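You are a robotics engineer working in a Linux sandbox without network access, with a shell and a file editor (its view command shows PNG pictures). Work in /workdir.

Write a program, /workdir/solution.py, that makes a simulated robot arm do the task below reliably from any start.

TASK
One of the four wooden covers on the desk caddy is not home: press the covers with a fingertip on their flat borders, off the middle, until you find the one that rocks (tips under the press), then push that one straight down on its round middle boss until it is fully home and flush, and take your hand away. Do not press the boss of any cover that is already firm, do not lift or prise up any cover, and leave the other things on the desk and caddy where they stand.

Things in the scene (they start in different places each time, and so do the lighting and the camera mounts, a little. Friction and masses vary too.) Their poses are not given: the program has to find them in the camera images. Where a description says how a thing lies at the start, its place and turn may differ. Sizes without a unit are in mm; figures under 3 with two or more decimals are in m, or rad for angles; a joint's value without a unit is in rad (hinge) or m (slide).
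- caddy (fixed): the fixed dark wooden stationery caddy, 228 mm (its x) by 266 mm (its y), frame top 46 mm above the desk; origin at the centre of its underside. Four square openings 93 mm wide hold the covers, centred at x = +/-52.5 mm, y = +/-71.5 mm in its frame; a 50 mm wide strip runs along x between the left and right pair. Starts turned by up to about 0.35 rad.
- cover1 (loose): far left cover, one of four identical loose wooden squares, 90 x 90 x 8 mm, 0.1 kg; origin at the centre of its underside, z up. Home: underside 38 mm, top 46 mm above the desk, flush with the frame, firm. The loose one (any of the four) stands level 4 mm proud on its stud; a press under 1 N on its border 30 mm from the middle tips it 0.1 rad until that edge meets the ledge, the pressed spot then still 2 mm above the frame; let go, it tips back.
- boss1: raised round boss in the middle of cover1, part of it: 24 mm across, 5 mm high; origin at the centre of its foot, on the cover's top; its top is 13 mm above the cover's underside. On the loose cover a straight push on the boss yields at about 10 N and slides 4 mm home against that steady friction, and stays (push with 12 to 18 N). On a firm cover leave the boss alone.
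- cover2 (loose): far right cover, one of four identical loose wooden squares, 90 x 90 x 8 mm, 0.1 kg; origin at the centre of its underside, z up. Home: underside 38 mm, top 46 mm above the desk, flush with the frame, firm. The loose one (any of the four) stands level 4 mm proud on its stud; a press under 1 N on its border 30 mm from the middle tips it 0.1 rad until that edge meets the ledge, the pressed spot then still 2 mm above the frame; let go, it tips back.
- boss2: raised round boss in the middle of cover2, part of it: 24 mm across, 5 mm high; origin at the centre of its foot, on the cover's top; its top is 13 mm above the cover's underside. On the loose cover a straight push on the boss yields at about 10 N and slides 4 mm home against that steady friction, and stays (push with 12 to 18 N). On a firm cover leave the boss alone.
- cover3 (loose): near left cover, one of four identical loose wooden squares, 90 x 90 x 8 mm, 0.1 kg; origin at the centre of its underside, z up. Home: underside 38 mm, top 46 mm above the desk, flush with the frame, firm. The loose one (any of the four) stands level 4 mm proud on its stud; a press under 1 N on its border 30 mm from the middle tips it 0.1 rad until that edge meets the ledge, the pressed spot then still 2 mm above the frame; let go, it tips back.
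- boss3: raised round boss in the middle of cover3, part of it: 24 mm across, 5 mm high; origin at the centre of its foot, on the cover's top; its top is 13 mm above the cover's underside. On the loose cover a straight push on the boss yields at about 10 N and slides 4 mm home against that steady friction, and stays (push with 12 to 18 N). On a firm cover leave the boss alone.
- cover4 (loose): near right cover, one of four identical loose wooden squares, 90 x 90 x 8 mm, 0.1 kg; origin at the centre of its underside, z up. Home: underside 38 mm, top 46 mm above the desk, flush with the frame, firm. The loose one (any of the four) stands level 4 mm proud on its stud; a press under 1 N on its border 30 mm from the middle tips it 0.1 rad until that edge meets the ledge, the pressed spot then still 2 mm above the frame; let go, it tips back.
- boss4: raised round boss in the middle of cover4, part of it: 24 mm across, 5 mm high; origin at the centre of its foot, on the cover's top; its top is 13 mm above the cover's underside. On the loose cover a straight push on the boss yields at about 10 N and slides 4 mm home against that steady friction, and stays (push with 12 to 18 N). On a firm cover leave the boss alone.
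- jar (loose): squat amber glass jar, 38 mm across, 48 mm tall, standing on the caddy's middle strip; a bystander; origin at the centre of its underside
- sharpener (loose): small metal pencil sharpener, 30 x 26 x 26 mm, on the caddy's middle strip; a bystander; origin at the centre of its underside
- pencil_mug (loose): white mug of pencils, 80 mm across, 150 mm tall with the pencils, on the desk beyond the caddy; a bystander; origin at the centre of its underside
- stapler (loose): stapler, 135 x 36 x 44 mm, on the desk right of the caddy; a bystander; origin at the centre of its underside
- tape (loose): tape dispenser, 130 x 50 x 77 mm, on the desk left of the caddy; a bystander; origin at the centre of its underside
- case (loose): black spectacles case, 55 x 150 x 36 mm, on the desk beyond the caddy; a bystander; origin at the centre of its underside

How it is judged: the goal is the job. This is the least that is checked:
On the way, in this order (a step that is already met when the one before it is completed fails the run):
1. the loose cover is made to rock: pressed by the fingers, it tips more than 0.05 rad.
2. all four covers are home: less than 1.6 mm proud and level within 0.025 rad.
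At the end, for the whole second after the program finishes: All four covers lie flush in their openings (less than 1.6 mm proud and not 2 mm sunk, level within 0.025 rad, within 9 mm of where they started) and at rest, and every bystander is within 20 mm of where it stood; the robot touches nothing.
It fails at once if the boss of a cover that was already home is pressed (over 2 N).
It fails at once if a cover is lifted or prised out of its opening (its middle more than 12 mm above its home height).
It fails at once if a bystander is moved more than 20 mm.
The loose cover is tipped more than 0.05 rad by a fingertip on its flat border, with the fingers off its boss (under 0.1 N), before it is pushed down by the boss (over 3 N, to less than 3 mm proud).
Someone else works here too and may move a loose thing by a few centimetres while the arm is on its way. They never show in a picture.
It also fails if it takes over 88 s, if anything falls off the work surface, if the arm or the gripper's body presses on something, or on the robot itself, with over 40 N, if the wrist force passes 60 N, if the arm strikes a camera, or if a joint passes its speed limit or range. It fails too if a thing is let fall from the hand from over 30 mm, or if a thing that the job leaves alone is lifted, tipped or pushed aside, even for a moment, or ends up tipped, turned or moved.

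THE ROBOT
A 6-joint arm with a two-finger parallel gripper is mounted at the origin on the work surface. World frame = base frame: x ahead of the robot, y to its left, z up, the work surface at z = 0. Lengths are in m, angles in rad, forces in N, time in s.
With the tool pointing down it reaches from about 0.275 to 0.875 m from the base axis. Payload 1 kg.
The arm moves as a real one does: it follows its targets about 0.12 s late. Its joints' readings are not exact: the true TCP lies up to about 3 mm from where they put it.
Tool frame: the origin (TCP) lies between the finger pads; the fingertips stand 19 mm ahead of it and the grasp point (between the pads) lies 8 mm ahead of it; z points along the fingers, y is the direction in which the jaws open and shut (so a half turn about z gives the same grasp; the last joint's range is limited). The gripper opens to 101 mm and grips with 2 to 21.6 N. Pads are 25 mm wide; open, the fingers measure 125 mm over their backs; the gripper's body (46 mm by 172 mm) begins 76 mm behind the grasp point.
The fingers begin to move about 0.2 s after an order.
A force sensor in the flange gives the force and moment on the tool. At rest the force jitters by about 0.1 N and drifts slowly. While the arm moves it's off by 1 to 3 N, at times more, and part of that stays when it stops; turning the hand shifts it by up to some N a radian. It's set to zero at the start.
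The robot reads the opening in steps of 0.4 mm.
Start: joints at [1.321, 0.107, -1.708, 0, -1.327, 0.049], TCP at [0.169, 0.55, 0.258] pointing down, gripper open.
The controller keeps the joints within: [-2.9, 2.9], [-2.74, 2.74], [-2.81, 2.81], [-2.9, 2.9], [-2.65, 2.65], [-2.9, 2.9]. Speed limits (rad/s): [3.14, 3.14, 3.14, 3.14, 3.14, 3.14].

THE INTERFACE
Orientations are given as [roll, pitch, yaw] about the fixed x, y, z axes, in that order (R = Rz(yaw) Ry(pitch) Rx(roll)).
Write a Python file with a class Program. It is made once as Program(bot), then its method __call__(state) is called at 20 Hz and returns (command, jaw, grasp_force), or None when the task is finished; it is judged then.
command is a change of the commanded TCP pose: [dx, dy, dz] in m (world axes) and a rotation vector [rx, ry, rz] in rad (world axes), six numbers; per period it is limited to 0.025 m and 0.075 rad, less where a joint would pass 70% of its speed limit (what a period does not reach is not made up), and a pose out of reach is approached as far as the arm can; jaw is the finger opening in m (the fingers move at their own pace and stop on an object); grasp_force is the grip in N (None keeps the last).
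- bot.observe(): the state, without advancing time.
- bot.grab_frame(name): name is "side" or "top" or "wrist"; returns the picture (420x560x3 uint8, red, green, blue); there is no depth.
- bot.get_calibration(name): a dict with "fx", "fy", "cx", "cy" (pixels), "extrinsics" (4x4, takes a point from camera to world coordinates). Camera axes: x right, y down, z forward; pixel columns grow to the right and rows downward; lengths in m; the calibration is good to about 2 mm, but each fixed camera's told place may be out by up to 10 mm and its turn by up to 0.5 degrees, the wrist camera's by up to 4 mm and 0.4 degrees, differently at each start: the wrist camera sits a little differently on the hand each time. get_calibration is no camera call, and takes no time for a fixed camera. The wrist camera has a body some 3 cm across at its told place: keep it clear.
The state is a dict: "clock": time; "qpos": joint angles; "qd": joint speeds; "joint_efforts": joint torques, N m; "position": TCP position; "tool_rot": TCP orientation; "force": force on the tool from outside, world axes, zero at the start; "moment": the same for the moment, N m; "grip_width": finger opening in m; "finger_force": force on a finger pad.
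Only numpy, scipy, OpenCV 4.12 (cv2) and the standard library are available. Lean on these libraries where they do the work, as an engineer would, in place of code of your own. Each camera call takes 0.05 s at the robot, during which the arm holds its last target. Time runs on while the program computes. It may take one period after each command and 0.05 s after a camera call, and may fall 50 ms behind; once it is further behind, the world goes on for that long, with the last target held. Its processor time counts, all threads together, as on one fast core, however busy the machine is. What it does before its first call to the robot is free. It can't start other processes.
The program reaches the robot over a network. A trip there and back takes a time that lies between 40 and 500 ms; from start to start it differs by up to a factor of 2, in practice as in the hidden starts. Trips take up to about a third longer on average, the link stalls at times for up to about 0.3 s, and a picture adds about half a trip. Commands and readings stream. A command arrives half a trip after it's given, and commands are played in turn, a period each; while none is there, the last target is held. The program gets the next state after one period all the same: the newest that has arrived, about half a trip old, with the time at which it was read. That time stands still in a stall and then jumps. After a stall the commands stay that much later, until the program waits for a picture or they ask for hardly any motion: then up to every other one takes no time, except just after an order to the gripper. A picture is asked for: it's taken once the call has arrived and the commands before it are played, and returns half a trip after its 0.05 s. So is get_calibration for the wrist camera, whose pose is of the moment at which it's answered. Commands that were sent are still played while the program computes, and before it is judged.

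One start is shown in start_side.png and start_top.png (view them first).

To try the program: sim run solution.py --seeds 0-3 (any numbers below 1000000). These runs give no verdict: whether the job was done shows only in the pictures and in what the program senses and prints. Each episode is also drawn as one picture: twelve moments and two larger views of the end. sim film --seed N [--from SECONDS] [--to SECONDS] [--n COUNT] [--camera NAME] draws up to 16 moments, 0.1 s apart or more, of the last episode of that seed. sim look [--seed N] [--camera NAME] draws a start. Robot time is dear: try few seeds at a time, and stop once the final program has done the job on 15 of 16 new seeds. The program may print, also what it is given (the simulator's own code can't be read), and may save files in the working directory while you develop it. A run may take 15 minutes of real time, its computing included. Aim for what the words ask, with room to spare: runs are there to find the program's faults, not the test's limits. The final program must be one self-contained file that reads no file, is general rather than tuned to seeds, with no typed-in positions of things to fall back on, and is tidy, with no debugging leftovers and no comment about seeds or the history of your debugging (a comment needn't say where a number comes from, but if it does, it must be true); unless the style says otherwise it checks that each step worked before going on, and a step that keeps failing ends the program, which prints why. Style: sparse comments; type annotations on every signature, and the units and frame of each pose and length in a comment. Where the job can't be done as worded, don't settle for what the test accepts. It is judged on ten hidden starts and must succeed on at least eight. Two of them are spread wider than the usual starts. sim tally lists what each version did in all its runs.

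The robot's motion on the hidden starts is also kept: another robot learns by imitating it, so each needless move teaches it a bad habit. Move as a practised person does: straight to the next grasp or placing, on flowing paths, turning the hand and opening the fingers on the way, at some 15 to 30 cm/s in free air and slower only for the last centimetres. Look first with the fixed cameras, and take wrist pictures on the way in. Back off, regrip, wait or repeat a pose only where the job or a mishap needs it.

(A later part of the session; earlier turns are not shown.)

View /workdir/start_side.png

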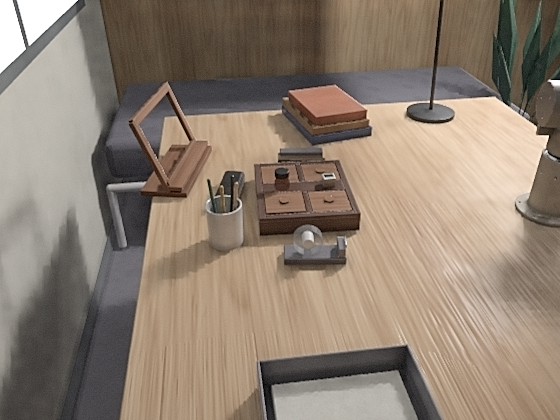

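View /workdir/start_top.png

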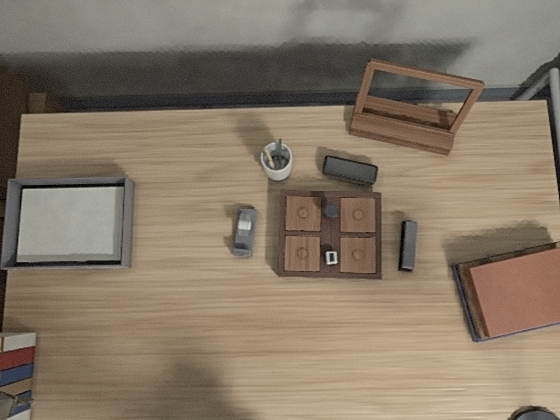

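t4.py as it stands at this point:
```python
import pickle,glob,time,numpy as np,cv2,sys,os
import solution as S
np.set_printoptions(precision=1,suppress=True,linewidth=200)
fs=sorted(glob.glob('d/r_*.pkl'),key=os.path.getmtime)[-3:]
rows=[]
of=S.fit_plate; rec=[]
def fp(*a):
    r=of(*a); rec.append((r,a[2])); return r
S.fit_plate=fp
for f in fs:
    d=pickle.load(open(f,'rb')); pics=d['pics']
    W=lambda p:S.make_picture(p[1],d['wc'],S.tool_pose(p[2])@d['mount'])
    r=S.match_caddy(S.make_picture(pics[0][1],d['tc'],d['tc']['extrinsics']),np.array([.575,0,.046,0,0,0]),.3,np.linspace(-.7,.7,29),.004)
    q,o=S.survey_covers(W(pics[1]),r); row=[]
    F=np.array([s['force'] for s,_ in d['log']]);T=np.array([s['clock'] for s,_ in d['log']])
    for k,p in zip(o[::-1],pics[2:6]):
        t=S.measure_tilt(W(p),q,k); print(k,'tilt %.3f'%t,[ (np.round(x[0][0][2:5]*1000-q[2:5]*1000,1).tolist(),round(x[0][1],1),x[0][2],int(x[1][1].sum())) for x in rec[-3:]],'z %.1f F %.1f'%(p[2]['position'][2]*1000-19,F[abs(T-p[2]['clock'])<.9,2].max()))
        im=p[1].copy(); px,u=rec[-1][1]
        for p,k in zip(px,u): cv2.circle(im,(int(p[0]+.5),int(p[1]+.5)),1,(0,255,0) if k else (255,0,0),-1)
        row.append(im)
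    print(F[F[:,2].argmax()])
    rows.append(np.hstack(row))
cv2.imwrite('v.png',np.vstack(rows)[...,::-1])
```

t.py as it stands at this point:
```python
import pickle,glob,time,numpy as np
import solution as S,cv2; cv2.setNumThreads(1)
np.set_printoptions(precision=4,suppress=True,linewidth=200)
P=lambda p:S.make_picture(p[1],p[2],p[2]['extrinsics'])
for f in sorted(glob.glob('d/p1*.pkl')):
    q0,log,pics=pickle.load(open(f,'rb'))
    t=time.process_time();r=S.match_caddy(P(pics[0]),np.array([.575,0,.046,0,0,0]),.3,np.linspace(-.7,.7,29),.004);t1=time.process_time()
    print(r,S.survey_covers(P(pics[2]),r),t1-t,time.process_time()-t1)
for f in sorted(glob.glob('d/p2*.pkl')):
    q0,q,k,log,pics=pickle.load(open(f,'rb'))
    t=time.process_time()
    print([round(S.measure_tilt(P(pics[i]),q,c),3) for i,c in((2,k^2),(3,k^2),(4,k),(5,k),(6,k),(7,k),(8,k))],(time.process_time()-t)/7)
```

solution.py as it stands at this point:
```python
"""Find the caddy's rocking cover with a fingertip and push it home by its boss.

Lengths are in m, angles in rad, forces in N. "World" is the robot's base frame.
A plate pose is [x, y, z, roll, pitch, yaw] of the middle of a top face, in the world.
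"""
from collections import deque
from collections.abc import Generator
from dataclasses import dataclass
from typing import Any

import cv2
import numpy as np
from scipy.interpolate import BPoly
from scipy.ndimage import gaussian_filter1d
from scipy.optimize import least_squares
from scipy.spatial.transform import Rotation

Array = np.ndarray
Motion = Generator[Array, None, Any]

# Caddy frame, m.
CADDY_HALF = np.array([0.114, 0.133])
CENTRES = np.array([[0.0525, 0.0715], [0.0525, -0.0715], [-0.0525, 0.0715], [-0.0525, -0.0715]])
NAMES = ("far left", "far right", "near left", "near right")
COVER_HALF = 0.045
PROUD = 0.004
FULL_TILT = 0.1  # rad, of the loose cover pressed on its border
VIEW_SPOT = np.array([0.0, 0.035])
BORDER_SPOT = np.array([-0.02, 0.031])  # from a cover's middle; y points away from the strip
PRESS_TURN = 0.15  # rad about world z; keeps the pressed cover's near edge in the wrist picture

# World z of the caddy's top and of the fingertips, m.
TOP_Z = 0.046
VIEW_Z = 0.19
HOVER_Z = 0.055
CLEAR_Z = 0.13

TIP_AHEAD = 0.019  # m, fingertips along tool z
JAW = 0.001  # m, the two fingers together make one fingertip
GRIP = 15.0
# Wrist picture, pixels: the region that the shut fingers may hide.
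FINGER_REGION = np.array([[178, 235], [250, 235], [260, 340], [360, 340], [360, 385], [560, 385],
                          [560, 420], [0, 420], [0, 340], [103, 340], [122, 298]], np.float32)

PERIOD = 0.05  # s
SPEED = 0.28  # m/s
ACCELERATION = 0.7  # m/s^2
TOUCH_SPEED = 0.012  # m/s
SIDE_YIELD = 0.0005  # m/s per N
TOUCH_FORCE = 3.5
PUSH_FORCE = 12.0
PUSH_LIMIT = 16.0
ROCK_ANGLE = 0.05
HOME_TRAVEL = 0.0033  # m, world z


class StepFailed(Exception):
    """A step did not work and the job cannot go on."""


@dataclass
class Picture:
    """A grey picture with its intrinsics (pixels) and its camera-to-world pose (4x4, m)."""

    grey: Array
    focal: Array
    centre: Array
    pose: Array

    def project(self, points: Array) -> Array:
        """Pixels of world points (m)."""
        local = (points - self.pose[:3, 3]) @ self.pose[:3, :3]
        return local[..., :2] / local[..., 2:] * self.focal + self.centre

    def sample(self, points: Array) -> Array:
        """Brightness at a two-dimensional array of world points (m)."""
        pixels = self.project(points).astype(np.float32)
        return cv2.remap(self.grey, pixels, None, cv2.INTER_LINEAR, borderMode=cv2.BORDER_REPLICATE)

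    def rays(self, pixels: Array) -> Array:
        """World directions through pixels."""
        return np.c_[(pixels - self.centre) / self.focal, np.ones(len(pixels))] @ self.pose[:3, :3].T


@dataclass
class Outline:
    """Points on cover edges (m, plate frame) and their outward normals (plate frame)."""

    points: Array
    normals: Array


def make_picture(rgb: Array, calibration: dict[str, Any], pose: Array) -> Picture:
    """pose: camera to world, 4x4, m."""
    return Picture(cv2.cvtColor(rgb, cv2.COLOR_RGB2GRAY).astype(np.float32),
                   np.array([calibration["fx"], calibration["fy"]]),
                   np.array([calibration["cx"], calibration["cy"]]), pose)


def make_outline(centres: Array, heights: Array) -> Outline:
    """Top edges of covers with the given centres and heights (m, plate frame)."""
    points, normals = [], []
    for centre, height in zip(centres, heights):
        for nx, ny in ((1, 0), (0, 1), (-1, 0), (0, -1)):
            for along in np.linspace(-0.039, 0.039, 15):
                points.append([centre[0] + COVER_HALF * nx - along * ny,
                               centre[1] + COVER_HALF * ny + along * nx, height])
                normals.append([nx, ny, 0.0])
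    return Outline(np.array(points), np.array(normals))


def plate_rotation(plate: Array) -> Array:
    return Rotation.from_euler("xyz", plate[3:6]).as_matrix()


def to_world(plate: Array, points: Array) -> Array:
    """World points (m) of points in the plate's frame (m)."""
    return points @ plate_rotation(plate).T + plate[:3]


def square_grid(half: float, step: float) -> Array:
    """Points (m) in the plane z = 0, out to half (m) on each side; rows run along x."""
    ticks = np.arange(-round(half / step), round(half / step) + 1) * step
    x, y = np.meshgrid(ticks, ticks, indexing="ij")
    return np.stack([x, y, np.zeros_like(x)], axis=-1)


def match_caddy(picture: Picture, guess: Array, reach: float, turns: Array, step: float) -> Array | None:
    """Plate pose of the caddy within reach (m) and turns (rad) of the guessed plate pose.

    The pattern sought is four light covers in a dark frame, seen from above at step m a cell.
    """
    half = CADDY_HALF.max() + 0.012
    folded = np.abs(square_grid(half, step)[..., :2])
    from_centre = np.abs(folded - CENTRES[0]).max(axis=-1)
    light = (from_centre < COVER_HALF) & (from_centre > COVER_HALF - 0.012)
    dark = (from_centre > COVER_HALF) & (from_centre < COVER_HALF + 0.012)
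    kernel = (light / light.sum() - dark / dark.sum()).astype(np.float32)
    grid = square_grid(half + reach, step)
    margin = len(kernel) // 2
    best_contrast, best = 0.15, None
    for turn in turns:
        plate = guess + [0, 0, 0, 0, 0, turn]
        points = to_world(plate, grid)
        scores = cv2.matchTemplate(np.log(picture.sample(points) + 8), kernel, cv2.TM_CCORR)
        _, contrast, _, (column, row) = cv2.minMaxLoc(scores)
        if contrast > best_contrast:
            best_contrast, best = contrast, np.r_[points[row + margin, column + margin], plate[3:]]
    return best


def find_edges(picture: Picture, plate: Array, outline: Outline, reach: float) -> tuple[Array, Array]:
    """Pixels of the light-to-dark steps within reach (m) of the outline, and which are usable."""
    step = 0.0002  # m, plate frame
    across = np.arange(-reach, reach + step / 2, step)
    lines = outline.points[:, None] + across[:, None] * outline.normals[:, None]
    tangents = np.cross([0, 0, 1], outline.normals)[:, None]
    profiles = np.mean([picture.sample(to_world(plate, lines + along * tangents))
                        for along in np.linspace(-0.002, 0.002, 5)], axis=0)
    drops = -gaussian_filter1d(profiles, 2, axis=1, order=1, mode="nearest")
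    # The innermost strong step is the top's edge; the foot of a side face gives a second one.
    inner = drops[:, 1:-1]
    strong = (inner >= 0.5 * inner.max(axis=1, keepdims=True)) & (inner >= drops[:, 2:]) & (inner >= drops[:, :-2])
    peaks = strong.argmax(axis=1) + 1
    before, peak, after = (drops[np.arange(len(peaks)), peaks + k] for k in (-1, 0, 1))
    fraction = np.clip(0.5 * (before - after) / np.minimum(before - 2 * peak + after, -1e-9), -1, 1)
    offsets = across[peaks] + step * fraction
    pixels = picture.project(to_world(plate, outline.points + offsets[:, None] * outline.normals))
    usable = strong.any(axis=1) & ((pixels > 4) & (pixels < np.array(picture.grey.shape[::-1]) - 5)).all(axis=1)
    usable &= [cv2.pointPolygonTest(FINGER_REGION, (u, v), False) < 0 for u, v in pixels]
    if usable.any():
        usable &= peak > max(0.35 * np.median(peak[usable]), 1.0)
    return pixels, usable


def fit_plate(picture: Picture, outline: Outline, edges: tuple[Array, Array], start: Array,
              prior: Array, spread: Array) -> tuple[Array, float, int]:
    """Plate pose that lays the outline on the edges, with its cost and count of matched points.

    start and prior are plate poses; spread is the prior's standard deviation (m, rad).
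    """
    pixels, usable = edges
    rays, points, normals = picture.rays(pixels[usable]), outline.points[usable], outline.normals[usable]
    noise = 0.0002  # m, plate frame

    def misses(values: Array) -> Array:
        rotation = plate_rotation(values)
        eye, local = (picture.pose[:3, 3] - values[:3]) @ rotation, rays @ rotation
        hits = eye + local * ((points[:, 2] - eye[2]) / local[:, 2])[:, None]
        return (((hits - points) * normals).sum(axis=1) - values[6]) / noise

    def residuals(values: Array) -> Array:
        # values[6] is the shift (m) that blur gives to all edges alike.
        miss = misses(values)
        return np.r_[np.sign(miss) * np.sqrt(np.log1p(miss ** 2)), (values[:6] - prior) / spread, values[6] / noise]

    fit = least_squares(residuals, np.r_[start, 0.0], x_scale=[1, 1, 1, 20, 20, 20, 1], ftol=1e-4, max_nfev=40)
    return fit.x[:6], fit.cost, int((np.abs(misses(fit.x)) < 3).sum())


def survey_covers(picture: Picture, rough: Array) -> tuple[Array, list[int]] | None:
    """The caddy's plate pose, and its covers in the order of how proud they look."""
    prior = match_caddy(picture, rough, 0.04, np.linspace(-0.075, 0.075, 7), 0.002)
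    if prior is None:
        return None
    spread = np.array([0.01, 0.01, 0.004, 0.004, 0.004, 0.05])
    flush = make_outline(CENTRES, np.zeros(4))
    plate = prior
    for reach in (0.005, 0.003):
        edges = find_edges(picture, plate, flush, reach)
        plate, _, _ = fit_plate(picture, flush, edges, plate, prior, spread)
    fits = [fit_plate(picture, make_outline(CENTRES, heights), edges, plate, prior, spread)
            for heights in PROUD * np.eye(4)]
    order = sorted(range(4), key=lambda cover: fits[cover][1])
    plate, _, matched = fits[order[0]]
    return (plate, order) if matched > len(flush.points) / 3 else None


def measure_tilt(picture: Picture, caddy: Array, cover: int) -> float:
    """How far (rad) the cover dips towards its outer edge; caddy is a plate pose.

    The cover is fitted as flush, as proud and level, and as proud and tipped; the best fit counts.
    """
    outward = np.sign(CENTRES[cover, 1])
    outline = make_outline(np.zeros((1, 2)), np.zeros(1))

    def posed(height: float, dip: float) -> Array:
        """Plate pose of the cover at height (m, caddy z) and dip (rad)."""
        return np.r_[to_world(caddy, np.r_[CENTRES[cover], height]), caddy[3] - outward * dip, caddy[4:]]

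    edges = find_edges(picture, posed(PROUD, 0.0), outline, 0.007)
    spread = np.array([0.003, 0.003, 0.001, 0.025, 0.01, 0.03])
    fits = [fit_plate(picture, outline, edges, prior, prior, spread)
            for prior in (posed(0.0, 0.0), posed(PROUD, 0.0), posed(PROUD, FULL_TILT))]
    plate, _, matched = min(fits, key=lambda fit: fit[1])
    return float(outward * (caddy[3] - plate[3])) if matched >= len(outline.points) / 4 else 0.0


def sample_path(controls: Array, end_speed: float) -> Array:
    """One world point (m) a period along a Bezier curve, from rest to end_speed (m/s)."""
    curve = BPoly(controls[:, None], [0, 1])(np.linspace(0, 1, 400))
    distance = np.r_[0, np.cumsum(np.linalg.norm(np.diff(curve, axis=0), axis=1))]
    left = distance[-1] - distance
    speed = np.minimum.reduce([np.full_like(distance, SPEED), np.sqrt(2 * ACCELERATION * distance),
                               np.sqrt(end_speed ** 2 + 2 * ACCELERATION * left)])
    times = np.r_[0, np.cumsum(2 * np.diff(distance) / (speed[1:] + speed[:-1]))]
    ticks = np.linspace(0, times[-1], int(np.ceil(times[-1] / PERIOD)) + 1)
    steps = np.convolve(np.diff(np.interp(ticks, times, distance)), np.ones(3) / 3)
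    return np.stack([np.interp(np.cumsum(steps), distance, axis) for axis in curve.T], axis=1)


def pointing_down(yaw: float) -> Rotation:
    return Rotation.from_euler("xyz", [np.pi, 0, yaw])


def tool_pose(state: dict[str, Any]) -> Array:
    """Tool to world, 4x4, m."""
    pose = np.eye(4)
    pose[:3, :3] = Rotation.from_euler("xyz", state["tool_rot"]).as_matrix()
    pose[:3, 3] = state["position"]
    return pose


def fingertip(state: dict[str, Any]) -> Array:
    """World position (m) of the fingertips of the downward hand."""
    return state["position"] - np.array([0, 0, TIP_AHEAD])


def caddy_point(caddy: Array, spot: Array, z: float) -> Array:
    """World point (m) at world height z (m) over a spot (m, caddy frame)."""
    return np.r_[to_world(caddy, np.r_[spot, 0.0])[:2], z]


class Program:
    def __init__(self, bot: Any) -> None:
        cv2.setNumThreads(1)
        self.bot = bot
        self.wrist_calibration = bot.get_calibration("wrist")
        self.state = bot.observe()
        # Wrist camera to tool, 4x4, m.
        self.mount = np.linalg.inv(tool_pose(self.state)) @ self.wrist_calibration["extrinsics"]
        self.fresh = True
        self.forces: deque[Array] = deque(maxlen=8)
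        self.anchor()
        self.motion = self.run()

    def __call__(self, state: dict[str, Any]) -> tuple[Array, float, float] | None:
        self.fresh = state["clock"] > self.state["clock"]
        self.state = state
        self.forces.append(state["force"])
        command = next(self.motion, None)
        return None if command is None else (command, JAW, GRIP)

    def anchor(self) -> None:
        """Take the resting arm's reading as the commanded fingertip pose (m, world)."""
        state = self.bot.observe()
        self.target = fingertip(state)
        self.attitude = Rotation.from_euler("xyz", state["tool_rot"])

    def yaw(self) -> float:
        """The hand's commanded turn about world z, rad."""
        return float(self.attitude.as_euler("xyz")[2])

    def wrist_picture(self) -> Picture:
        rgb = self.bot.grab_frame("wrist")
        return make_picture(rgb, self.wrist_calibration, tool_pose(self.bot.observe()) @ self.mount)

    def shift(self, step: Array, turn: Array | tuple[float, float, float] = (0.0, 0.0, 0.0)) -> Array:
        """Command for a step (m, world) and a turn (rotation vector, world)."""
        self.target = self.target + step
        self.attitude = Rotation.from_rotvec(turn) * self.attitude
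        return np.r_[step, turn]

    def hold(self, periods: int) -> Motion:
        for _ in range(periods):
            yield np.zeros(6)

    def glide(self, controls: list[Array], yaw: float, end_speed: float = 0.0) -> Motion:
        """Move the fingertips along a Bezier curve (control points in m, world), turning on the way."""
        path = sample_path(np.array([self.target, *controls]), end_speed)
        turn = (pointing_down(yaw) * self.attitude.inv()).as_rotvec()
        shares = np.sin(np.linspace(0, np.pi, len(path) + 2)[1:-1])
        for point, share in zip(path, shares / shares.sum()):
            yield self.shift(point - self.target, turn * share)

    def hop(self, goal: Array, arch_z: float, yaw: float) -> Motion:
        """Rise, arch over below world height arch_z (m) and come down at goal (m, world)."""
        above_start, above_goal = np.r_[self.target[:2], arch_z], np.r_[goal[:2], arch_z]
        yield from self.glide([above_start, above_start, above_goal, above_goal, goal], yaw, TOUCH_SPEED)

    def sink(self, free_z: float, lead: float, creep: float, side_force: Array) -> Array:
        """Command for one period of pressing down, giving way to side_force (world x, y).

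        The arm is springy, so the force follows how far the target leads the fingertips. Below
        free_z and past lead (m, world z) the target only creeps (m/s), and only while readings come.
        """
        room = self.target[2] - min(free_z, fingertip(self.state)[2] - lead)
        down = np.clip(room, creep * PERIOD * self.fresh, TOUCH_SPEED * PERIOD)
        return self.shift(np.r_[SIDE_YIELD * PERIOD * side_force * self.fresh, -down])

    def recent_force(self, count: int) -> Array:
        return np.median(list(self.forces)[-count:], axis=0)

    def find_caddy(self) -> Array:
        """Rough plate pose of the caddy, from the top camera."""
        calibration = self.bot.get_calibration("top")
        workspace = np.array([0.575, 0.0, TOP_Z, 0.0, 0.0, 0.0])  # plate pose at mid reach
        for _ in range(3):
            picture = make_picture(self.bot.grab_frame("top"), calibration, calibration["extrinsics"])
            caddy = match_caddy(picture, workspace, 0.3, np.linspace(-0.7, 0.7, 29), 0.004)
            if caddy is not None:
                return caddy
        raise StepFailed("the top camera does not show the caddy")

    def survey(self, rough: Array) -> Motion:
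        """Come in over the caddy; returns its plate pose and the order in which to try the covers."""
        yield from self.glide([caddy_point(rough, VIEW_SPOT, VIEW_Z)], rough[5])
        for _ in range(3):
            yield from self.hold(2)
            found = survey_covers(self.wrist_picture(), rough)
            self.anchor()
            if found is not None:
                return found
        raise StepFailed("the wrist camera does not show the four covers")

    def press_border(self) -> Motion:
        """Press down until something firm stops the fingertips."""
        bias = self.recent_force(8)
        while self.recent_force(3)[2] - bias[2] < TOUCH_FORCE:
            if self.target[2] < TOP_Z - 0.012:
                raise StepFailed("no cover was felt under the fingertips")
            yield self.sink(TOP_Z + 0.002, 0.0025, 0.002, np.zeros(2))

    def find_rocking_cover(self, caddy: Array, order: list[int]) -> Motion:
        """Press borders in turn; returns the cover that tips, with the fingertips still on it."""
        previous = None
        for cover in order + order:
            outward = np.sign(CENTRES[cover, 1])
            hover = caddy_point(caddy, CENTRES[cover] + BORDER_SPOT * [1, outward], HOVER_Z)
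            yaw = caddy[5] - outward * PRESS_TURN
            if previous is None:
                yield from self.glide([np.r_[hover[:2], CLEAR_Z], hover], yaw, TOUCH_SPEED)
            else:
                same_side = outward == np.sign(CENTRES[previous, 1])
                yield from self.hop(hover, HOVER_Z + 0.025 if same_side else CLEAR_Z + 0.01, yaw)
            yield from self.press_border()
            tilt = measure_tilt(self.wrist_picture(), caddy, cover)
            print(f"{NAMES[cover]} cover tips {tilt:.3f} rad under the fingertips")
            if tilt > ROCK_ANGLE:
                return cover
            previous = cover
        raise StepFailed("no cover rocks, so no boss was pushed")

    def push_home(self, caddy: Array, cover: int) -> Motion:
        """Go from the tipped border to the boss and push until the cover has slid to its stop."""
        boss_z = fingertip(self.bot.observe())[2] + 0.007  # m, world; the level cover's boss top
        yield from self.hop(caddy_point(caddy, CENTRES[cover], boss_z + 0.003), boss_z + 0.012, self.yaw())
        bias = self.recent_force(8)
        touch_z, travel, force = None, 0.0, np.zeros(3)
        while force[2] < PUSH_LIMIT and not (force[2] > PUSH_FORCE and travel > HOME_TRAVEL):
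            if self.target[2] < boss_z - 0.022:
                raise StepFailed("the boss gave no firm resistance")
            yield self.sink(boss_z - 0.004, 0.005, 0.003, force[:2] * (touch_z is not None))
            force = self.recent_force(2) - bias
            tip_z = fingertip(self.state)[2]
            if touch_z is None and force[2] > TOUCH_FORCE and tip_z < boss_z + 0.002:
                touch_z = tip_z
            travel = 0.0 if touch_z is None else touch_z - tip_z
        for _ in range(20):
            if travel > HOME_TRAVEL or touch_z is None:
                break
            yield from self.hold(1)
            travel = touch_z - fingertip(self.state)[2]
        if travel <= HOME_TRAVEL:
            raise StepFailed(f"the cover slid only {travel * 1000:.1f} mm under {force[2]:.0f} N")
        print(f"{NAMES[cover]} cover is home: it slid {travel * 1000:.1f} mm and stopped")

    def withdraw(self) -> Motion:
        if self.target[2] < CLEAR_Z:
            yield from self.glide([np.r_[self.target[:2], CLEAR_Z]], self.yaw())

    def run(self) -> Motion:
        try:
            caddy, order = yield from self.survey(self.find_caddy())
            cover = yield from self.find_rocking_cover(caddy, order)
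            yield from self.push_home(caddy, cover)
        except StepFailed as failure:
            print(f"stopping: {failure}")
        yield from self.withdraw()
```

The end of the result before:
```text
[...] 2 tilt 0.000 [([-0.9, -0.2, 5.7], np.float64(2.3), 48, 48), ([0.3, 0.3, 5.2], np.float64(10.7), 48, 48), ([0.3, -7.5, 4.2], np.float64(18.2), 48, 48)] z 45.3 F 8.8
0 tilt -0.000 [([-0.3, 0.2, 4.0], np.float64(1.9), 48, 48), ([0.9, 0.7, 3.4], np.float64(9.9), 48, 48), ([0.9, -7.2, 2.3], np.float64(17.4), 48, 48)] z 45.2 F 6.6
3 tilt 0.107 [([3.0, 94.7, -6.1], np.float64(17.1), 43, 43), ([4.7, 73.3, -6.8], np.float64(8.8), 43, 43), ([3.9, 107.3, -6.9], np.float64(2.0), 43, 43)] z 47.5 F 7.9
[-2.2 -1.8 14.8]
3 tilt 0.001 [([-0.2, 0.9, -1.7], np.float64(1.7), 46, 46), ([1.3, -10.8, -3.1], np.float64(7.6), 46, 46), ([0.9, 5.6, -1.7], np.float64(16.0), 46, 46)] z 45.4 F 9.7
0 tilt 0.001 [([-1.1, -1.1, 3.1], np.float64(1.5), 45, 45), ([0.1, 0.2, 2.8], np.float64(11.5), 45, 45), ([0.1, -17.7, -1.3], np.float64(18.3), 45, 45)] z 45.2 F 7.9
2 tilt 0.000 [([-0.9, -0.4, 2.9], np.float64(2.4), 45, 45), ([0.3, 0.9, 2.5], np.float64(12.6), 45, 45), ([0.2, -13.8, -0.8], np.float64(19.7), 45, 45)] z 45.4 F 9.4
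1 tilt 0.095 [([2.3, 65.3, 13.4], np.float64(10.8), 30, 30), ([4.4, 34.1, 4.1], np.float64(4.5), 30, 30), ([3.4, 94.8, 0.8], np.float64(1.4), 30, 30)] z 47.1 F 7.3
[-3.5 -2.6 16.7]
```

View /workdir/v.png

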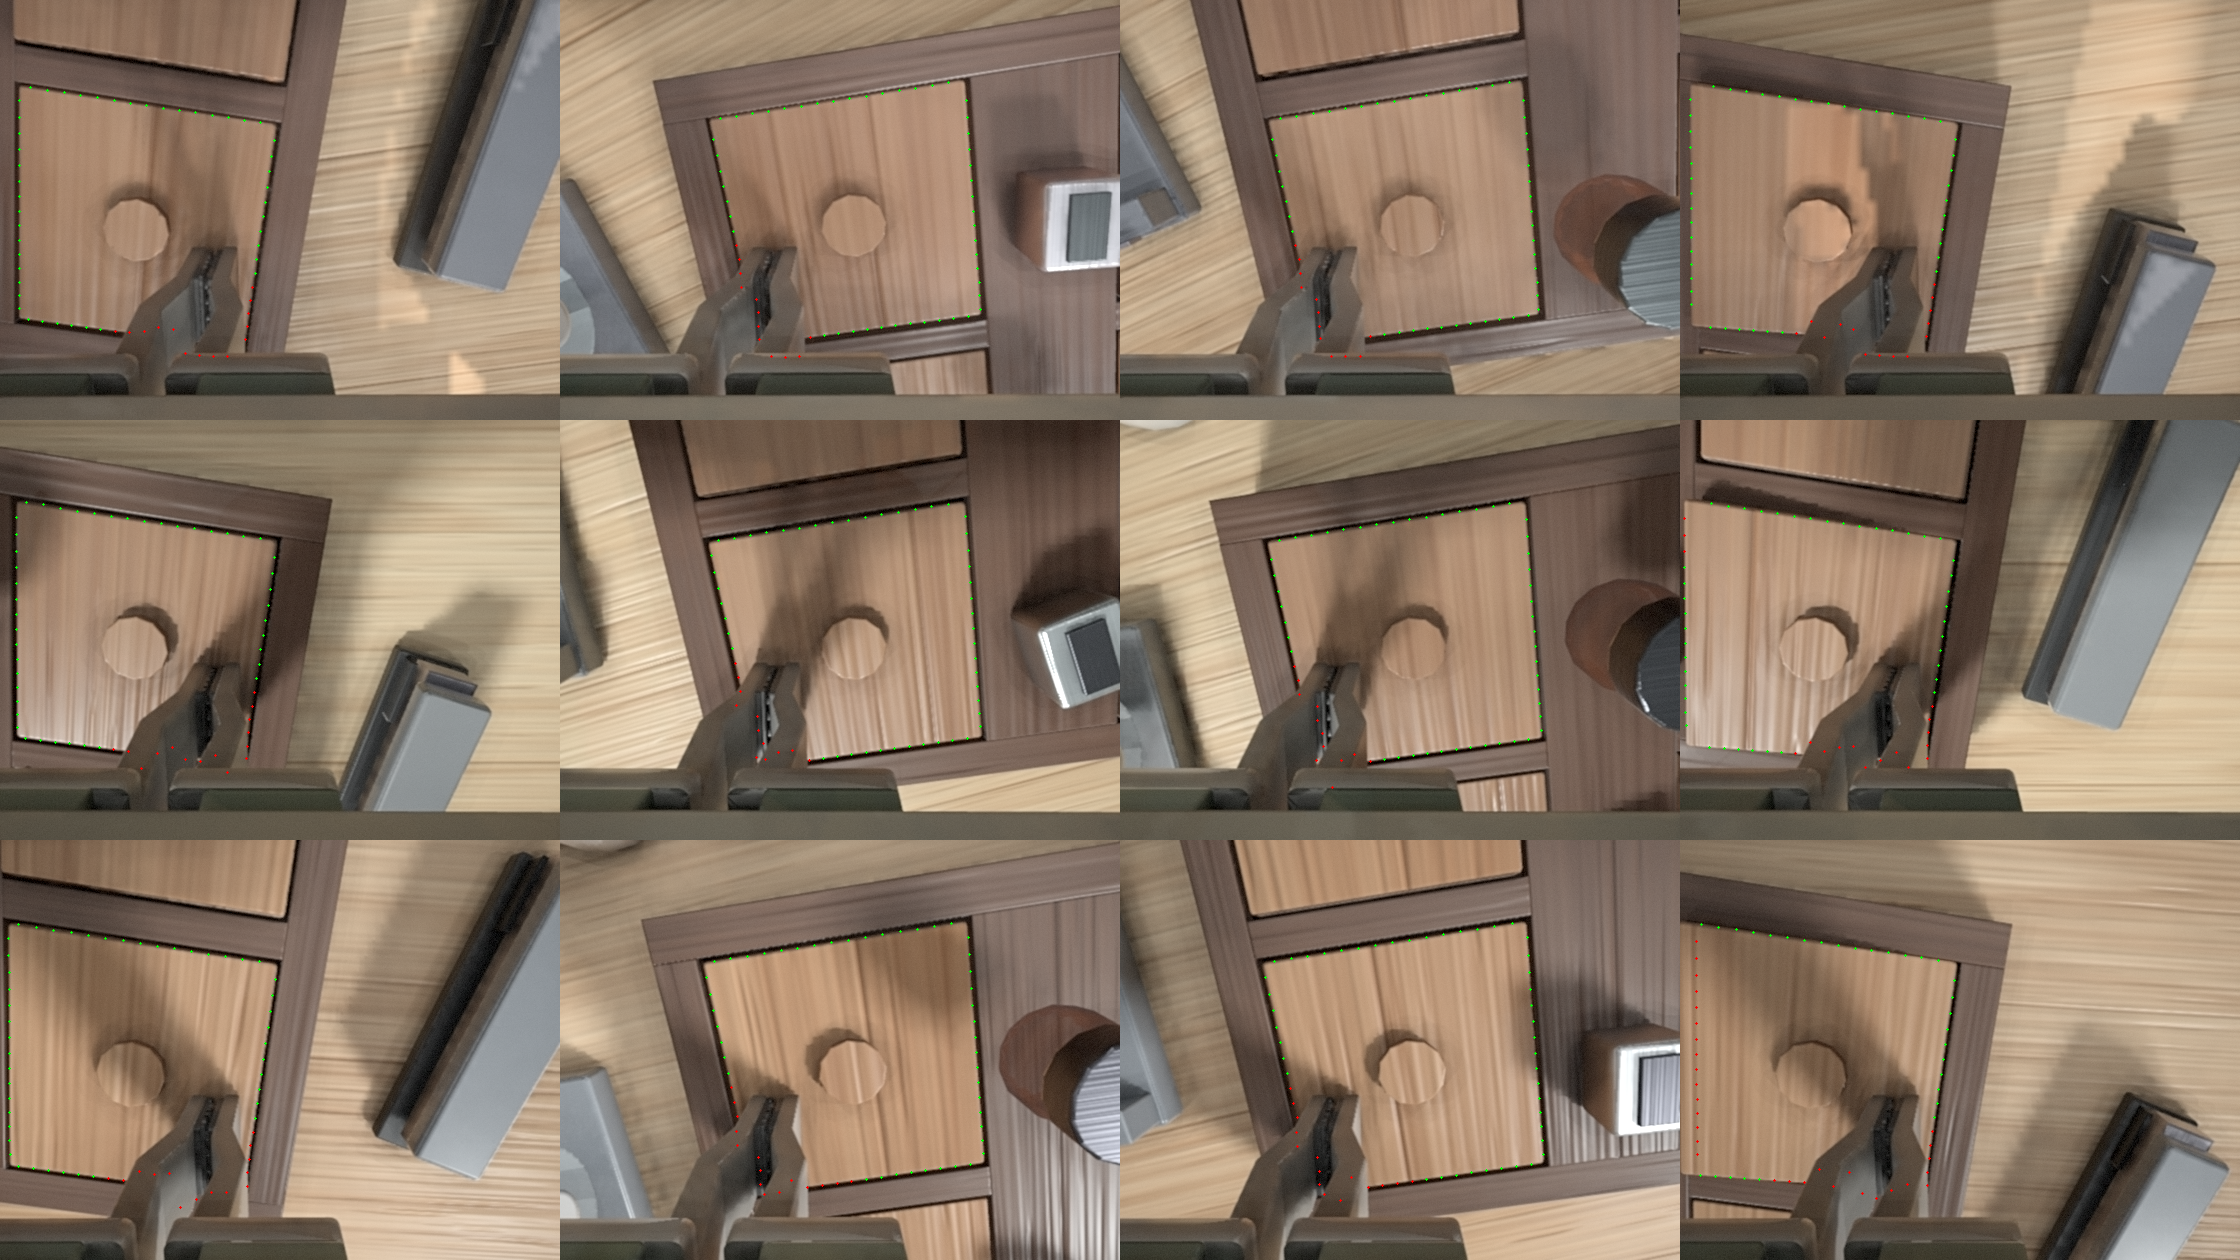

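```bash
cd /workdir; python3 - <<'E'
s=open('solution.py').read()
def rep(a,b):
    global s
    assert a in s,a
    s=s.replace(a,b)
rep("""    before, peak, after = (drops[np.arange(len(peaks)), peaks + k] for k in (-1, 0, 1))
""","""    rows = np.arange(len(peaks))
    before, peak, after = (drops[rows, peaks + k] for k in (-1, 0, 1))
    inside, beyond = (profiles[rows, np.clip(peaks + k, 0, len(across) - 1)] for k in (-8, 10))
""")
rep("""    usable = strong.any(axis=1) & ((pixels > 4)""","""    usable = strong.any(axis=1) & (beyond < 0.88 * inside)  # past a line of grain it is light again
    usable &= ((pixels > 4)""")
rep("""        self.forces: deque[Array] = deque(maxlen=8)
""","""        self.forces: deque[Array] = deque(maxlen=3)
        self.free_forces: deque[Array] = deque(maxlen=20)
""")
rep("""        self.forces.append(state["force"])
""","""        self.forces.append(state["force"])
        if self.fresh and fingertip(state)[2] > FREE_Z:
            self.free_forces.append(state["force"])
""")
rep("CLEAR_Z = 0.13\n","FREE_Z = 0.06\nCLEAR_Z = 0.13\n")
rep("""    def recent_force(self, count: int) -> Array:
        return np.median(list(self.forces)[-count:], axis=0)
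""",'''    def contact_force(self) -> Array:
        """Force on the fingertips (N, world); zero while the late readings are still of the way here."""
        if np.linalg.norm(fingertip(self.state)[:2] - self.target[:2]) > 0.015:
            return np.zeros(3)
        return np.median(self.forces, axis=0) - np.median(self.free_forces, axis=0)
''')
rep("""        bias = self.recent_force(8)
        while self.recent_force(3)[2] - bias[2] < TOUCH_FORCE:""","""        while self.contact_force()[2] < TOUCH_FORCE:""")
rep("        bias = self.recent_force(8)\n","")
rep("self.recent_force(2) - bias","self.contact_force()")
s=s.replace("free_z","open_z")
rep("""    def sink(self, open_z""","""    def sink(self, open_z""")
s=s.replace("open_z","quick_z")
rep("""        for _ in range(20):
            if travel > HOME_TRAVEL or touch_z is None:
                break
            yield from self.hold(1)
            travel = touch_z - fingertip(self.state)[2]
""","""        if touch_z is not None and travel <= HOME_TRAVEL:
            yield from self.hold(20)
            travel = touch_z - fingertip(self.state)[2]
""")
open('solution.py','w').write(s)
E
python3 t4.py | cut -c1-260; python3 t.py | head -3; sed -n '/^class Program/,$p' solution.py
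```

```text
3 tilt 0.004 [([-0.7, 3.6, -4.2], np.float64(1.8), 46, 46), ([0.8, -7.2, -5.8], np.float64(8.7), 46, 46), ([0.4, 9.9, -3.9], np.float64(16.5), 46, 46)] z 45.5 F 8.4
0 tilt 0.003 [([-0.6, -3.4, -10.3], np.float64(1.6), 45, 45), ([0.7, -3.0, -10.8], np.float64(10.4), 45, 45), ([0.7, -9.5, -11.5], np.float64(17.4), 45, 45)] z 45.3 F 6.9
2 tilt 0.004 [([-1.0, -4.4, -5.3], np.float64(2.0), 46, 46), ([0.3, -4.1, -5.8], np.float64(12.9), 46, 46), ([0.3, -10.9, -6.7], np.float64(19.7), 46, 46)] z 45.4 F 7.4
1 tilt 0.099 [([2.4, 85.4, -3.3], np.float64(13.1), 46, 46), ([4.2, 59.3, -3.4], np.float64(6.6), 46, 46), ([3.4, 98.8, -3.8], np.float64(1.4), 46, 46)] z 47.5 F 7.4
[-3.6  4.2 14.2]
1 tilt 0.002 [([-0.5, 1.9, 1.0], np.float64(2.8), 44, 44), ([1.1, -10.6, -0.6], np.float64(10.4), 44, 44), ([0.6, 7.3, 0.9], np.float64(18.5), 44, 44)] z 45.3 F 8.2
2 tilt 0.000 [([-0.9, -0.2, 5.7], np.float64(2.3), 48, 48), ([0.3, 0.3, 5.2], np.float64(10.7), 48, 48), ([0.3, -7.5, 4.2], np.float64(18.2), 48, 48)] z 45.3 F 8.8
0 tilt -0.000 [([-0.3, 0.2, 4.0], np.float64(1.9), 48, 48), ([0.9, 0.7, 3.4], np.float64(9.9), 48, 48), ([0.9, -7.2, 2.3], np.float64(17.4), 48, 48)] z 45.2 F 6.6
3 tilt 0.107 [([3.0, 94.7, -6.1], np.float64(17.1), 43, 43), ([4.7, 73.3, -6.8], np.float64(8.8), 43, 43), ([3.9, 107.3, -6.9], np.float64(2.0), 43, 43)] z 47.5 F 7.9
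[-2.2 -1.8 14.8]
3 tilt -0.000 [([-0.2, -0.4, -2.2], np.float64(1.5), 41, 41), ([1.4, -13.3, -3.9], np.float64(7.3), 41, 41), ([0.9, 4.8, -1.9], np.float64(15.9), 41, 41)] z 45.4 F 9.7
0 tilt 0.001 [([-1.1, -1.1, 3.1], np.float64(1.5), 45, 45), ([0.1, 0.2, 2.8], np.float64(11.5), 45, 45), ([0.1, -17.7, -1.3], np.float64(18.3), 45, 45)] z 45.2 F 7.9
2 tilt 0.000 [([-0.9, -0.4, 2.9], np.float64(2.4), 45, 45), ([0.3, 0.9, 2.5], np.float64(12.6), 45, 45), ([0.2, -13.8, -0.8], np.float64(19.7), 45, 45)] z 45.4 F 9.4
1 tilt 0.095 [([2.3, 65.3, 13.4], np.float64(10.8), 30, 30), ([4.4, 34.1, 4.1], np.float64(4.5), 30, 30), ([3.4, 94.8, 0.8], np.float64(1.4), 30, 30)] z 47.1 F 7.3
[-3.5 -2.6 16.7]
[ 0.5855 -0.0762  0.046   0.      0.     -0.35  ] (array([ 0.5777, -0.0792,  0.0462,  0.0074, -0.002 , -0.336 ]), [2, 0, 1, 3]) 0.3189988719999999 0.281244837
[0.5867 0.0162 0.046  0.     0.     0.3   ] (array([ 0.5915,  0.0045,  0.0456, -0.0013,  0.0002,  0.3162]), [0, 2, 3, 1]) 0.354743547 0.23895222599999988
[ 0.5937 -0.0477  0.046   0.      0.     -0.3   ] (array([ 0.5828, -0.0528,  0.0445, -0.0044,  0.001 , -0.2876]), [1, 2, 0, 3]) 0.37113093399999997 0.25054407199999984
class Program:
    def __init__(self, bot: Any) -> None:
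        cv2.setNumThreads(1)
        self.bot = bot
        self.wrist_calibration = bot.get_calibration("wrist")
        self.state = bot.observe()
        # Wrist camera to tool, 4x4, m.
        self.mount = np.linalg.inv(tool_pose(self.state)) @ self.wrist_calibration["extrinsics"]
        self.fresh = True
        self.forces: deque[Array] = deque(maxlen=3)
        self.free_forces: deque[Array] = deque(maxlen=20)
        self.anchor()
        self.motion = self.run()

    def __call__(self, state: dict[str, Any]) -> tuple[Array, float, float] | None:
        self.fresh = state["clock"] > self.state["clock"]
        self.state = state
        self.forces.append(state["force"])
        if self.fresh and fingertip(state)[2] > FREE_Z:
            self.free_forces.append(state["force"])
        command = next(self.motion, None)
        return None if command is None else (command, JAW, GRIP)

    def anchor(self) -> None:
        """Take the resting arm's reading as the commanded fingertip pose (m, world)."""
        state = self.bot.observe()
        self.target = fingertip(state)
        self.attitude = Rotation.from_euler("xyz", state["tool_rot"])

    def yaw(self) -> float:
        """The hand's commanded turn about world z, rad."""
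        return float(self.attitude.as_euler("xyz")[2])

    def wrist_picture(self) -> Picture:
        rgb = self.bot.grab_frame("wrist")
        return make_picture(rgb, self.wrist_calibration, tool_pose(self.bot.observe()) @ self.mount)

    def shift(self, step: Array, turn: Array | tuple[float, float, float] = (0.0, 0.0, 0.0)) -> Array:
        """Command for a step (m, world) and a turn (rotation vector, world)."""
        self.target = self.target + step
        self.attitude = Rotation.from_rotvec(turn) * self.attitude
        return np.r_[step, turn]

    def hold(self, periods: int) -> Motion:
        for _ in range(periods):
            yield np.zeros(6)

    def glide(self, controls: list[Array], yaw: float, end_speed: float = 0.0) -> Motion:
        """Move the fingertips along a Bezier curve (control points in m, world), turning on the way."""
        path = sample_path(np.array([self.target, *controls]), end_speed)
        turn = (pointing_down(yaw) * self.attitude.inv()).as_rotvec()
        shares = np.sin(np.linspace(0, np.pi, len(path) + 2)[1:-1])
        for point, share in zip(path, shares / shares.sum()):
            yield self.shift(point - self.target, turn * share)

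    def hop(self, goal: Array, arch_z: float, yaw: float) -> Motion:
        """Rise, arch over below world height arch_z (m) and come down at goal (m, world)."""
        above_start, above_goal = np.r_[self.target[:2], arch_z], np.r_[goal[:2], arch_z]
        yield from self.glide([above_start, above_start, above_goal, above_goal, goal], yaw, TOUCH_SPEED)

    def sink(self, quick_z: float, lead: float, creep: float, side_force: Array) -> Array:
        """Command for one period of pressing down, giving way to side_force (world x, y).

        The arm is springy, so the force follows how far the target leads the fingertips. Below
        quick_z and past lead (m, world z) the target only creeps (m/s), and only while readings come.
        """
        room = self.target[2] - min(quick_z, fingertip(self.state)[2] - lead)
        down = np.clip(room, creep * PERIOD * self.fresh, TOUCH_SPEED * PERIOD)
        return self.shift(np.r_[SIDE_YIELD * PERIOD * side_force * self.fresh, -down])

    def contact_force(self) -> Array:
        """Force on the fingertips (N, world); zero while the late readings are still of the way here."""
        if np.linalg.norm(fingertip(self.state)[:2] - self.target[:2]) > 0.015:
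            return np.zeros(3)
        return np.median(self.forces, axis=0) - np.median(self.free_forces, axis=0)

    def find_caddy(self) -> Array:
        """Rough plate pose of the caddy, from the top camera."""
        calibration = self.bot.get_calibration("top")
        workspace = np.array([0.575, 0.0, TOP_Z, 0.0, 0.0, 0.0])  # plate pose at mid reach
        for _ in range(3):
            picture = make_picture(self.bot.grab_frame("top"), calibration, calibration["extrinsics"])
            caddy = match_caddy(picture, workspace, 0.3, np.linspace(-0.7, 0.7, 29), 0.004)
            if caddy is not None:
                return caddy
        raise StepFailed("the top camera does not show the caddy")

    def survey(self, rough: Array) -> Motion:
        """Come in over the caddy; returns its plate pose and the order in which to try the covers."""
        yield from self.glide([caddy_point(rough, VIEW_SPOT, VIEW_Z)], rough[5])
        for _ in range(3):
            yield from self.hold(2)
            found = survey_covers(self.wrist_picture(), rough)
            self.anchor()
            if found is not None:
                return found
        raise StepFailed("the wrist camera does not show the four covers")

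    def press_border(self) -> Motion:
        """Press down until something firm stops the fingertips."""
        while self.contact_force()[2] < TOUCH_FORCE:
            if self.target[2] < TOP_Z - 0.012:
                raise StepFailed("no cover was felt under the fingertips")
            yield self.sink(TOP_Z + 0.002, 0.0025, 0.002, np.zeros(2))

    def find_rocking_cover(self, caddy: Array, order: list[int]) -> Motion:
        """Press borders in turn; returns the cover that tips, with the fingertips still on it."""
        previous = None
        for cover in order + order:
            outward = np.sign(CENTRES[cover, 1])
            hover = caddy_point(caddy, CENTRES[cover] + BORDER_SPOT * [1, outward], HOVER_Z)
            yaw = caddy[5] - outward * PRESS_TURN
            if previous is None:
                yield from self.glide([np.r_[hover[:2], CLEAR_Z], hover], yaw, TOUCH_SPEED)
            else:
                same_side = outward == np.sign(CENTRES[previous, 1])
                yield from self.hop(hover, HOVER_Z + 0.025 if same_side else CLEAR_Z + 0.01, yaw)
            yield from self.press_border()
            tilt = measure_tilt(self.wrist_picture(), caddy, cover)
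            print(f"{NAMES[cover]} cover tips {tilt:.3f} rad under the fingertips")
            if tilt > ROCK_ANGLE:
                return cover
            previous = cover
        raise StepFailed("no cover rocks, so no boss was pushed")

    def push_home(self, caddy: Array, cover: int) -> Motion:
        """Go from the tipped border to the boss and push until the cover has slid to its stop."""
        boss_z = fingertip(self.bot.observe())[2] + 0.007  # m, world; the level cover's boss top
        yield from self.hop(caddy_point(caddy, CENTRES[cover], boss_z + 0.003), boss_z + 0.012, self.yaw())
        touch_z, travel, force = None, 0.0, np.zeros(3)
        while force[2] < PUSH_LIMIT and not (force[2] > PUSH_FORCE and travel > HOME_TRAVEL):
            if self.target[2] < boss_z - 0.022:
                raise StepFailed("the boss gave no firm resistance")
            yield self.sink(boss_z - 0.004, 0.005, 0.003, force[:2] * (touch_z is not None))
            force = self.contact_force()
            tip_z = fingertip(self.state)[2]
            if touch_z is None and force[2] > TOUCH_FORCE and tip_z < boss_z + 0.002:
                touch_z = tip_z
            travel = 0.0 if touch_z is None else touch_z - tip_z
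        if touch_z is not None and travel <= HOME_TRAVEL:
            yield from self.hold(20)
            travel = touch_z - fingertip(self.state)[2]
        if travel <= HOME_TRAVEL:
            raise StepFailed(f"the cover slid only {travel * 1000:.1f} mm under {force[2]:.0f} N")
        print(f"{NAMES[cover]} cover is home: it slid {travel * 1000:.1f} mm and stopped")

    def withdraw(self) -> Motion:
        if self.target[2] < CLEAR_Z:
            yield from self.glide([np.r_[self.target[:2], CLEAR_Z]], self.yaw())

    def run(self) -> Motion:
        try:
            caddy, order = yield from self.survey(self.find_caddy())
            cover = yield from self.find_rocking_cover(caddy, order)
            yield from self.push_home(caddy, cover)
        except StepFailed as failure:
            print(f"stopping: {failure}")
        yield from self.withdraw()
```

```bash
cd /workdir; python3 - <<'E'
s=open('solution.py').read()
def rep(a,b):
    global s
    assert a in s,a
    s=s.replace(a,b)
rep("if self.fresh and fingertip(state)[2] > FREE_Z:","if self.fresh and min(fingertip(state)[2], self.target[2]) > FREE_Z:")
rep("                touch_z = tip_z\n","                touch_z = max(tip_z, boss_z - 0.0006)  # a stalled link can hide the first touch\n")
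rep("# World z of the caddy's top and of the fingertips, m.","# World z, m: the caddy's top, then heights of the fingertips.")
open('solution.py','w').write(s)
E
sim run solution.py --seeds 100-105
```

```text
seed 100: ran (12.92 s, 0.08 s of it while the program computed)
  peaks (forces smoothed over 0.04 s; joint_speed as a share of its limit): {'wrist_N': 13.64, 'joint_speed': 0.18}
  printed:
    near left cover tips 0.103 rad under the fingertips
    near left cover is home: it slid 3.8 mm and stopped
seed 101: ran (13.19 s, 0.07 s of it while the program computed)
  peaks (forces smoothed over 0.04 s; joint_speed as a share of its limit): {'wrist_N': 14.88, 'joint_speed': 0.18}
  printed:
    near left cover tips 0.088 rad under the fingertips
    near left cover is home: it slid 3.7 mm and stopped
seed 102: ran (12.57 s, 0.06 s of it while the program computed)
  peaks (forces smoothed over 0.04 s; joint_speed as a share of its limit): {'wrist_N': 13.79, 'joint_speed': 0.17}
  printed:
    near right cover tips 0.102 rad under the fingertips
    near right cover is home: it slid 3.9 mm and stopped
seed 103: ran (13.0 s, 0.06 s of it while the program computed)
  peaks (forces smoothed over 0.04 s; joint_speed as a share of its limit): {'wrist_N': 13.81, 'joint_speed': 0.2}
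  printed:
    near right cover tips 0.108 rad under the fingertips
    near right cover is home: it slid 3.9 mm and stopped
seed 104: ran (13.8 s, 0.06 s of it while the program computed)
  peaks (forces smoothed over 0.04 s; joint_speed as a share of its limit): {'wrist_N': 13.65, 'joint_speed': 0.18}
  printed:
    far left cover tips 0.104 rad under the fingertips
    far left cover is home: it slid 4.0 mm and stopped
seed 105: ran (13.32 s, 0.07 s of it while the program computed)
  peaks (forces smoothed over 0.04 s; joint_speed as a share of its limit): {'wrist_N': 13.67, 'joint_speed': 0.18}
  printed:
    far left cover tips 0.100 rad under the fingertips
    far left cover is home: it slid 3.9 mm and stopped
seed 100 drawn, picture: /workdir/pics/film_20_100.png
seed 101 drawn, picture: /workdir/pics/film_20_101.png
seed 102 drawn, picture: /workdir/pics/film_20_102.png
seed 103 drawn, picture: /workdir/pics/film_20_103.png
seed 104 drawn, picture: /workdir/pics/film_20_104.png
seed 105 drawn, picture: /workdir/pics/film_20_105.png
6 run
```

View /workdir/pics/film_20_104.png

```bash
cd /workdir; sim film --seed 103 --from 5.5 --to 10.5 --n 16 --camera wrist
```

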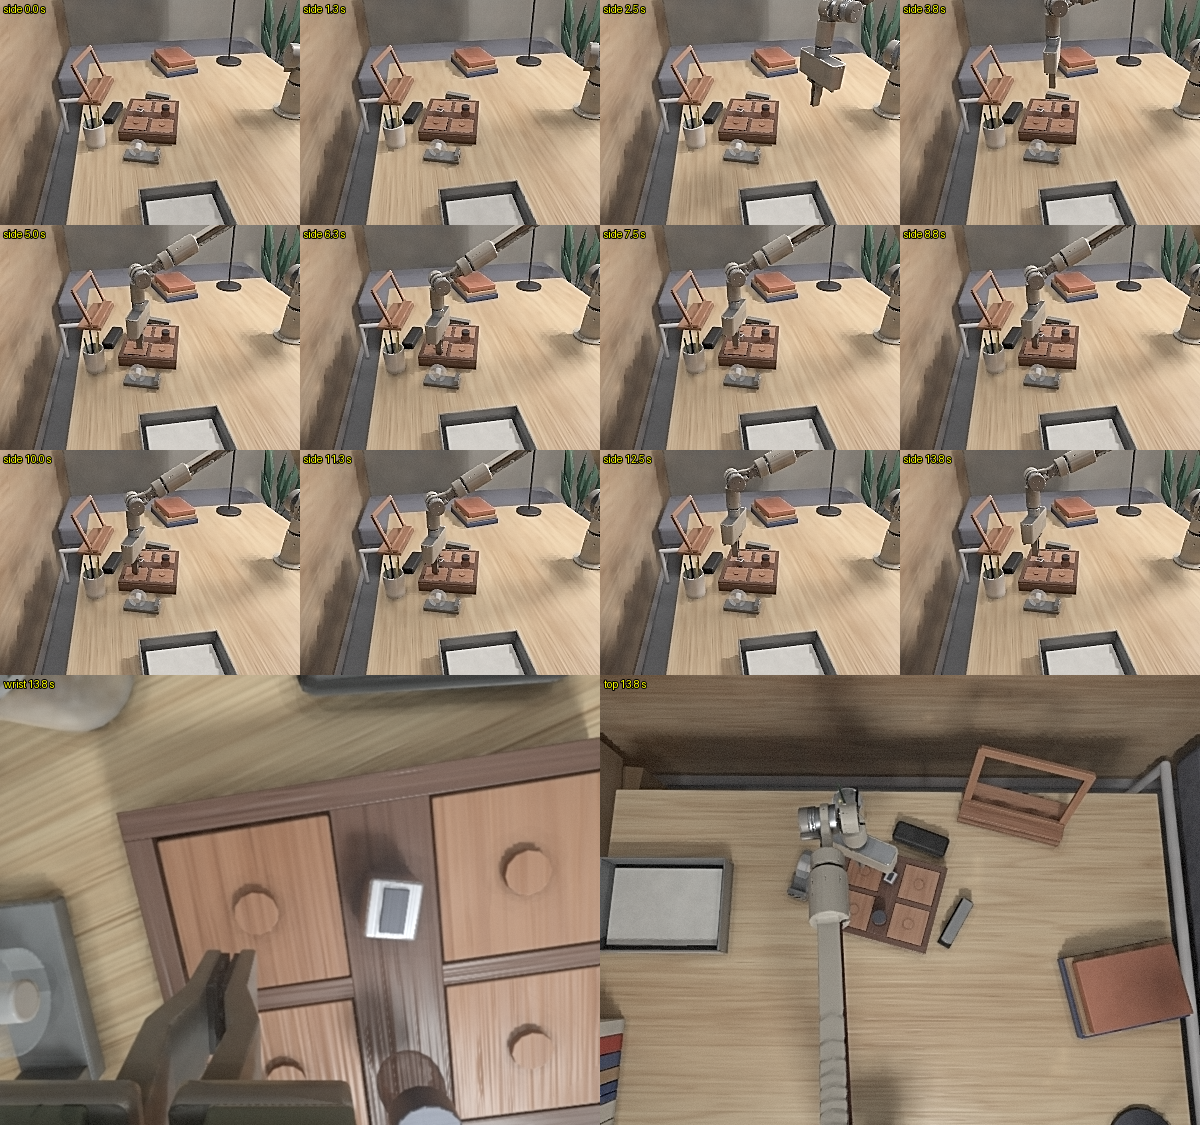

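```text
picture: /workdir/pics/part_0_103.png
```

View /workdir/pics/part_0_103.png

```bash
cd /workdir; sim run solution.py --seeds 106-110 | grep -v drawn
```

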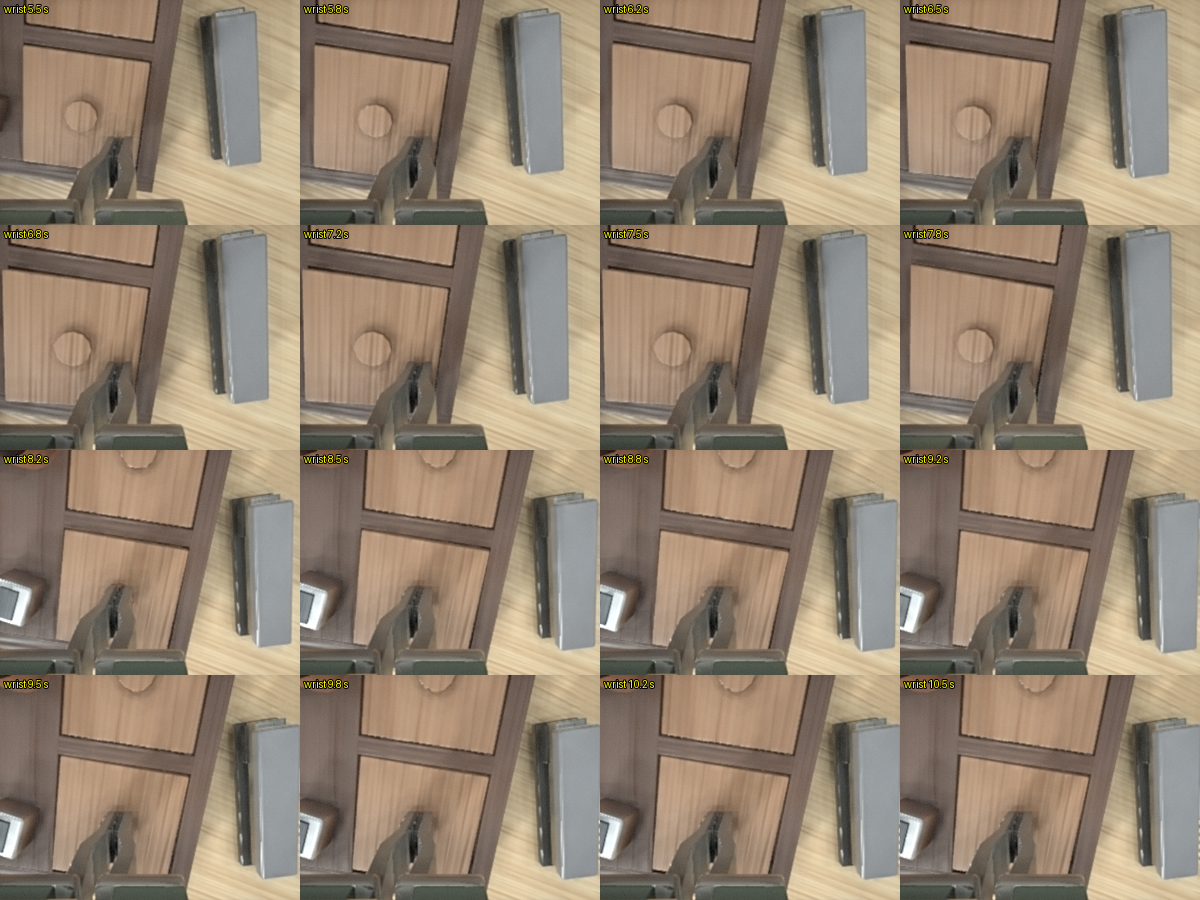

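```text
seed 106: ran (12.05 s, 0.06 s of it while the program computed)
  peaks (forces smoothed over 0.04 s; joint_speed as a share of its limit): {'wrist_N': 14.41, 'joint_speed': 0.2}
  printed:
    near right cover tips 0.107 rad under the fingertips
    near right cover is home: it slid 3.6 mm and stopped
seed 107: ran (12.32 s, 0.07 s of it while the program computed)
  peaks (forces smoothed over 0.04 s; joint_speed as a share of its limit): {'wrist_N': 14.13, 'joint_speed': 0.21}
  printed:
    near left cover tips 0.100 rad under the fingertips
    near left cover is home: it slid 3.9 mm and stopped
seed 108: ran (14.33 s, 0.06 s of it while the program computed)
  peaks (forces smoothed over 0.04 s; joint_speed as a share of its limit): {'wrist_N': 14.11, 'joint_speed': 0.19}
  printed:
    far right cover tips 0.095 rad under the fingertips
    far right cover is home: it slid 3.9 mm and stopped
seed 109: ran (13.54 s, 0.05 s of it while the program computed)
  peaks (forces smoothed over 0.04 s; joint_speed as a share of its limit): {'wrist_N': 13.67, 'joint_speed': 0.18}
  printed:
    near left cover tips 0.115 rad under the fingertips
    near left cover is home: it slid 4.0 mm and stopped
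seed 110: ran (13.39 s, 0.07 s of it while the program computed)
  peaks (forces smoothed over 0.04 s; joint_speed as a share of its limit): {'wrist_N': 14.16, 'joint_speed': 0.18}
  printed:
    near left cover tips 0.101 rad under the fingertips
    near left cover is home: it slid 3.7 mm and stopped
5 run
```

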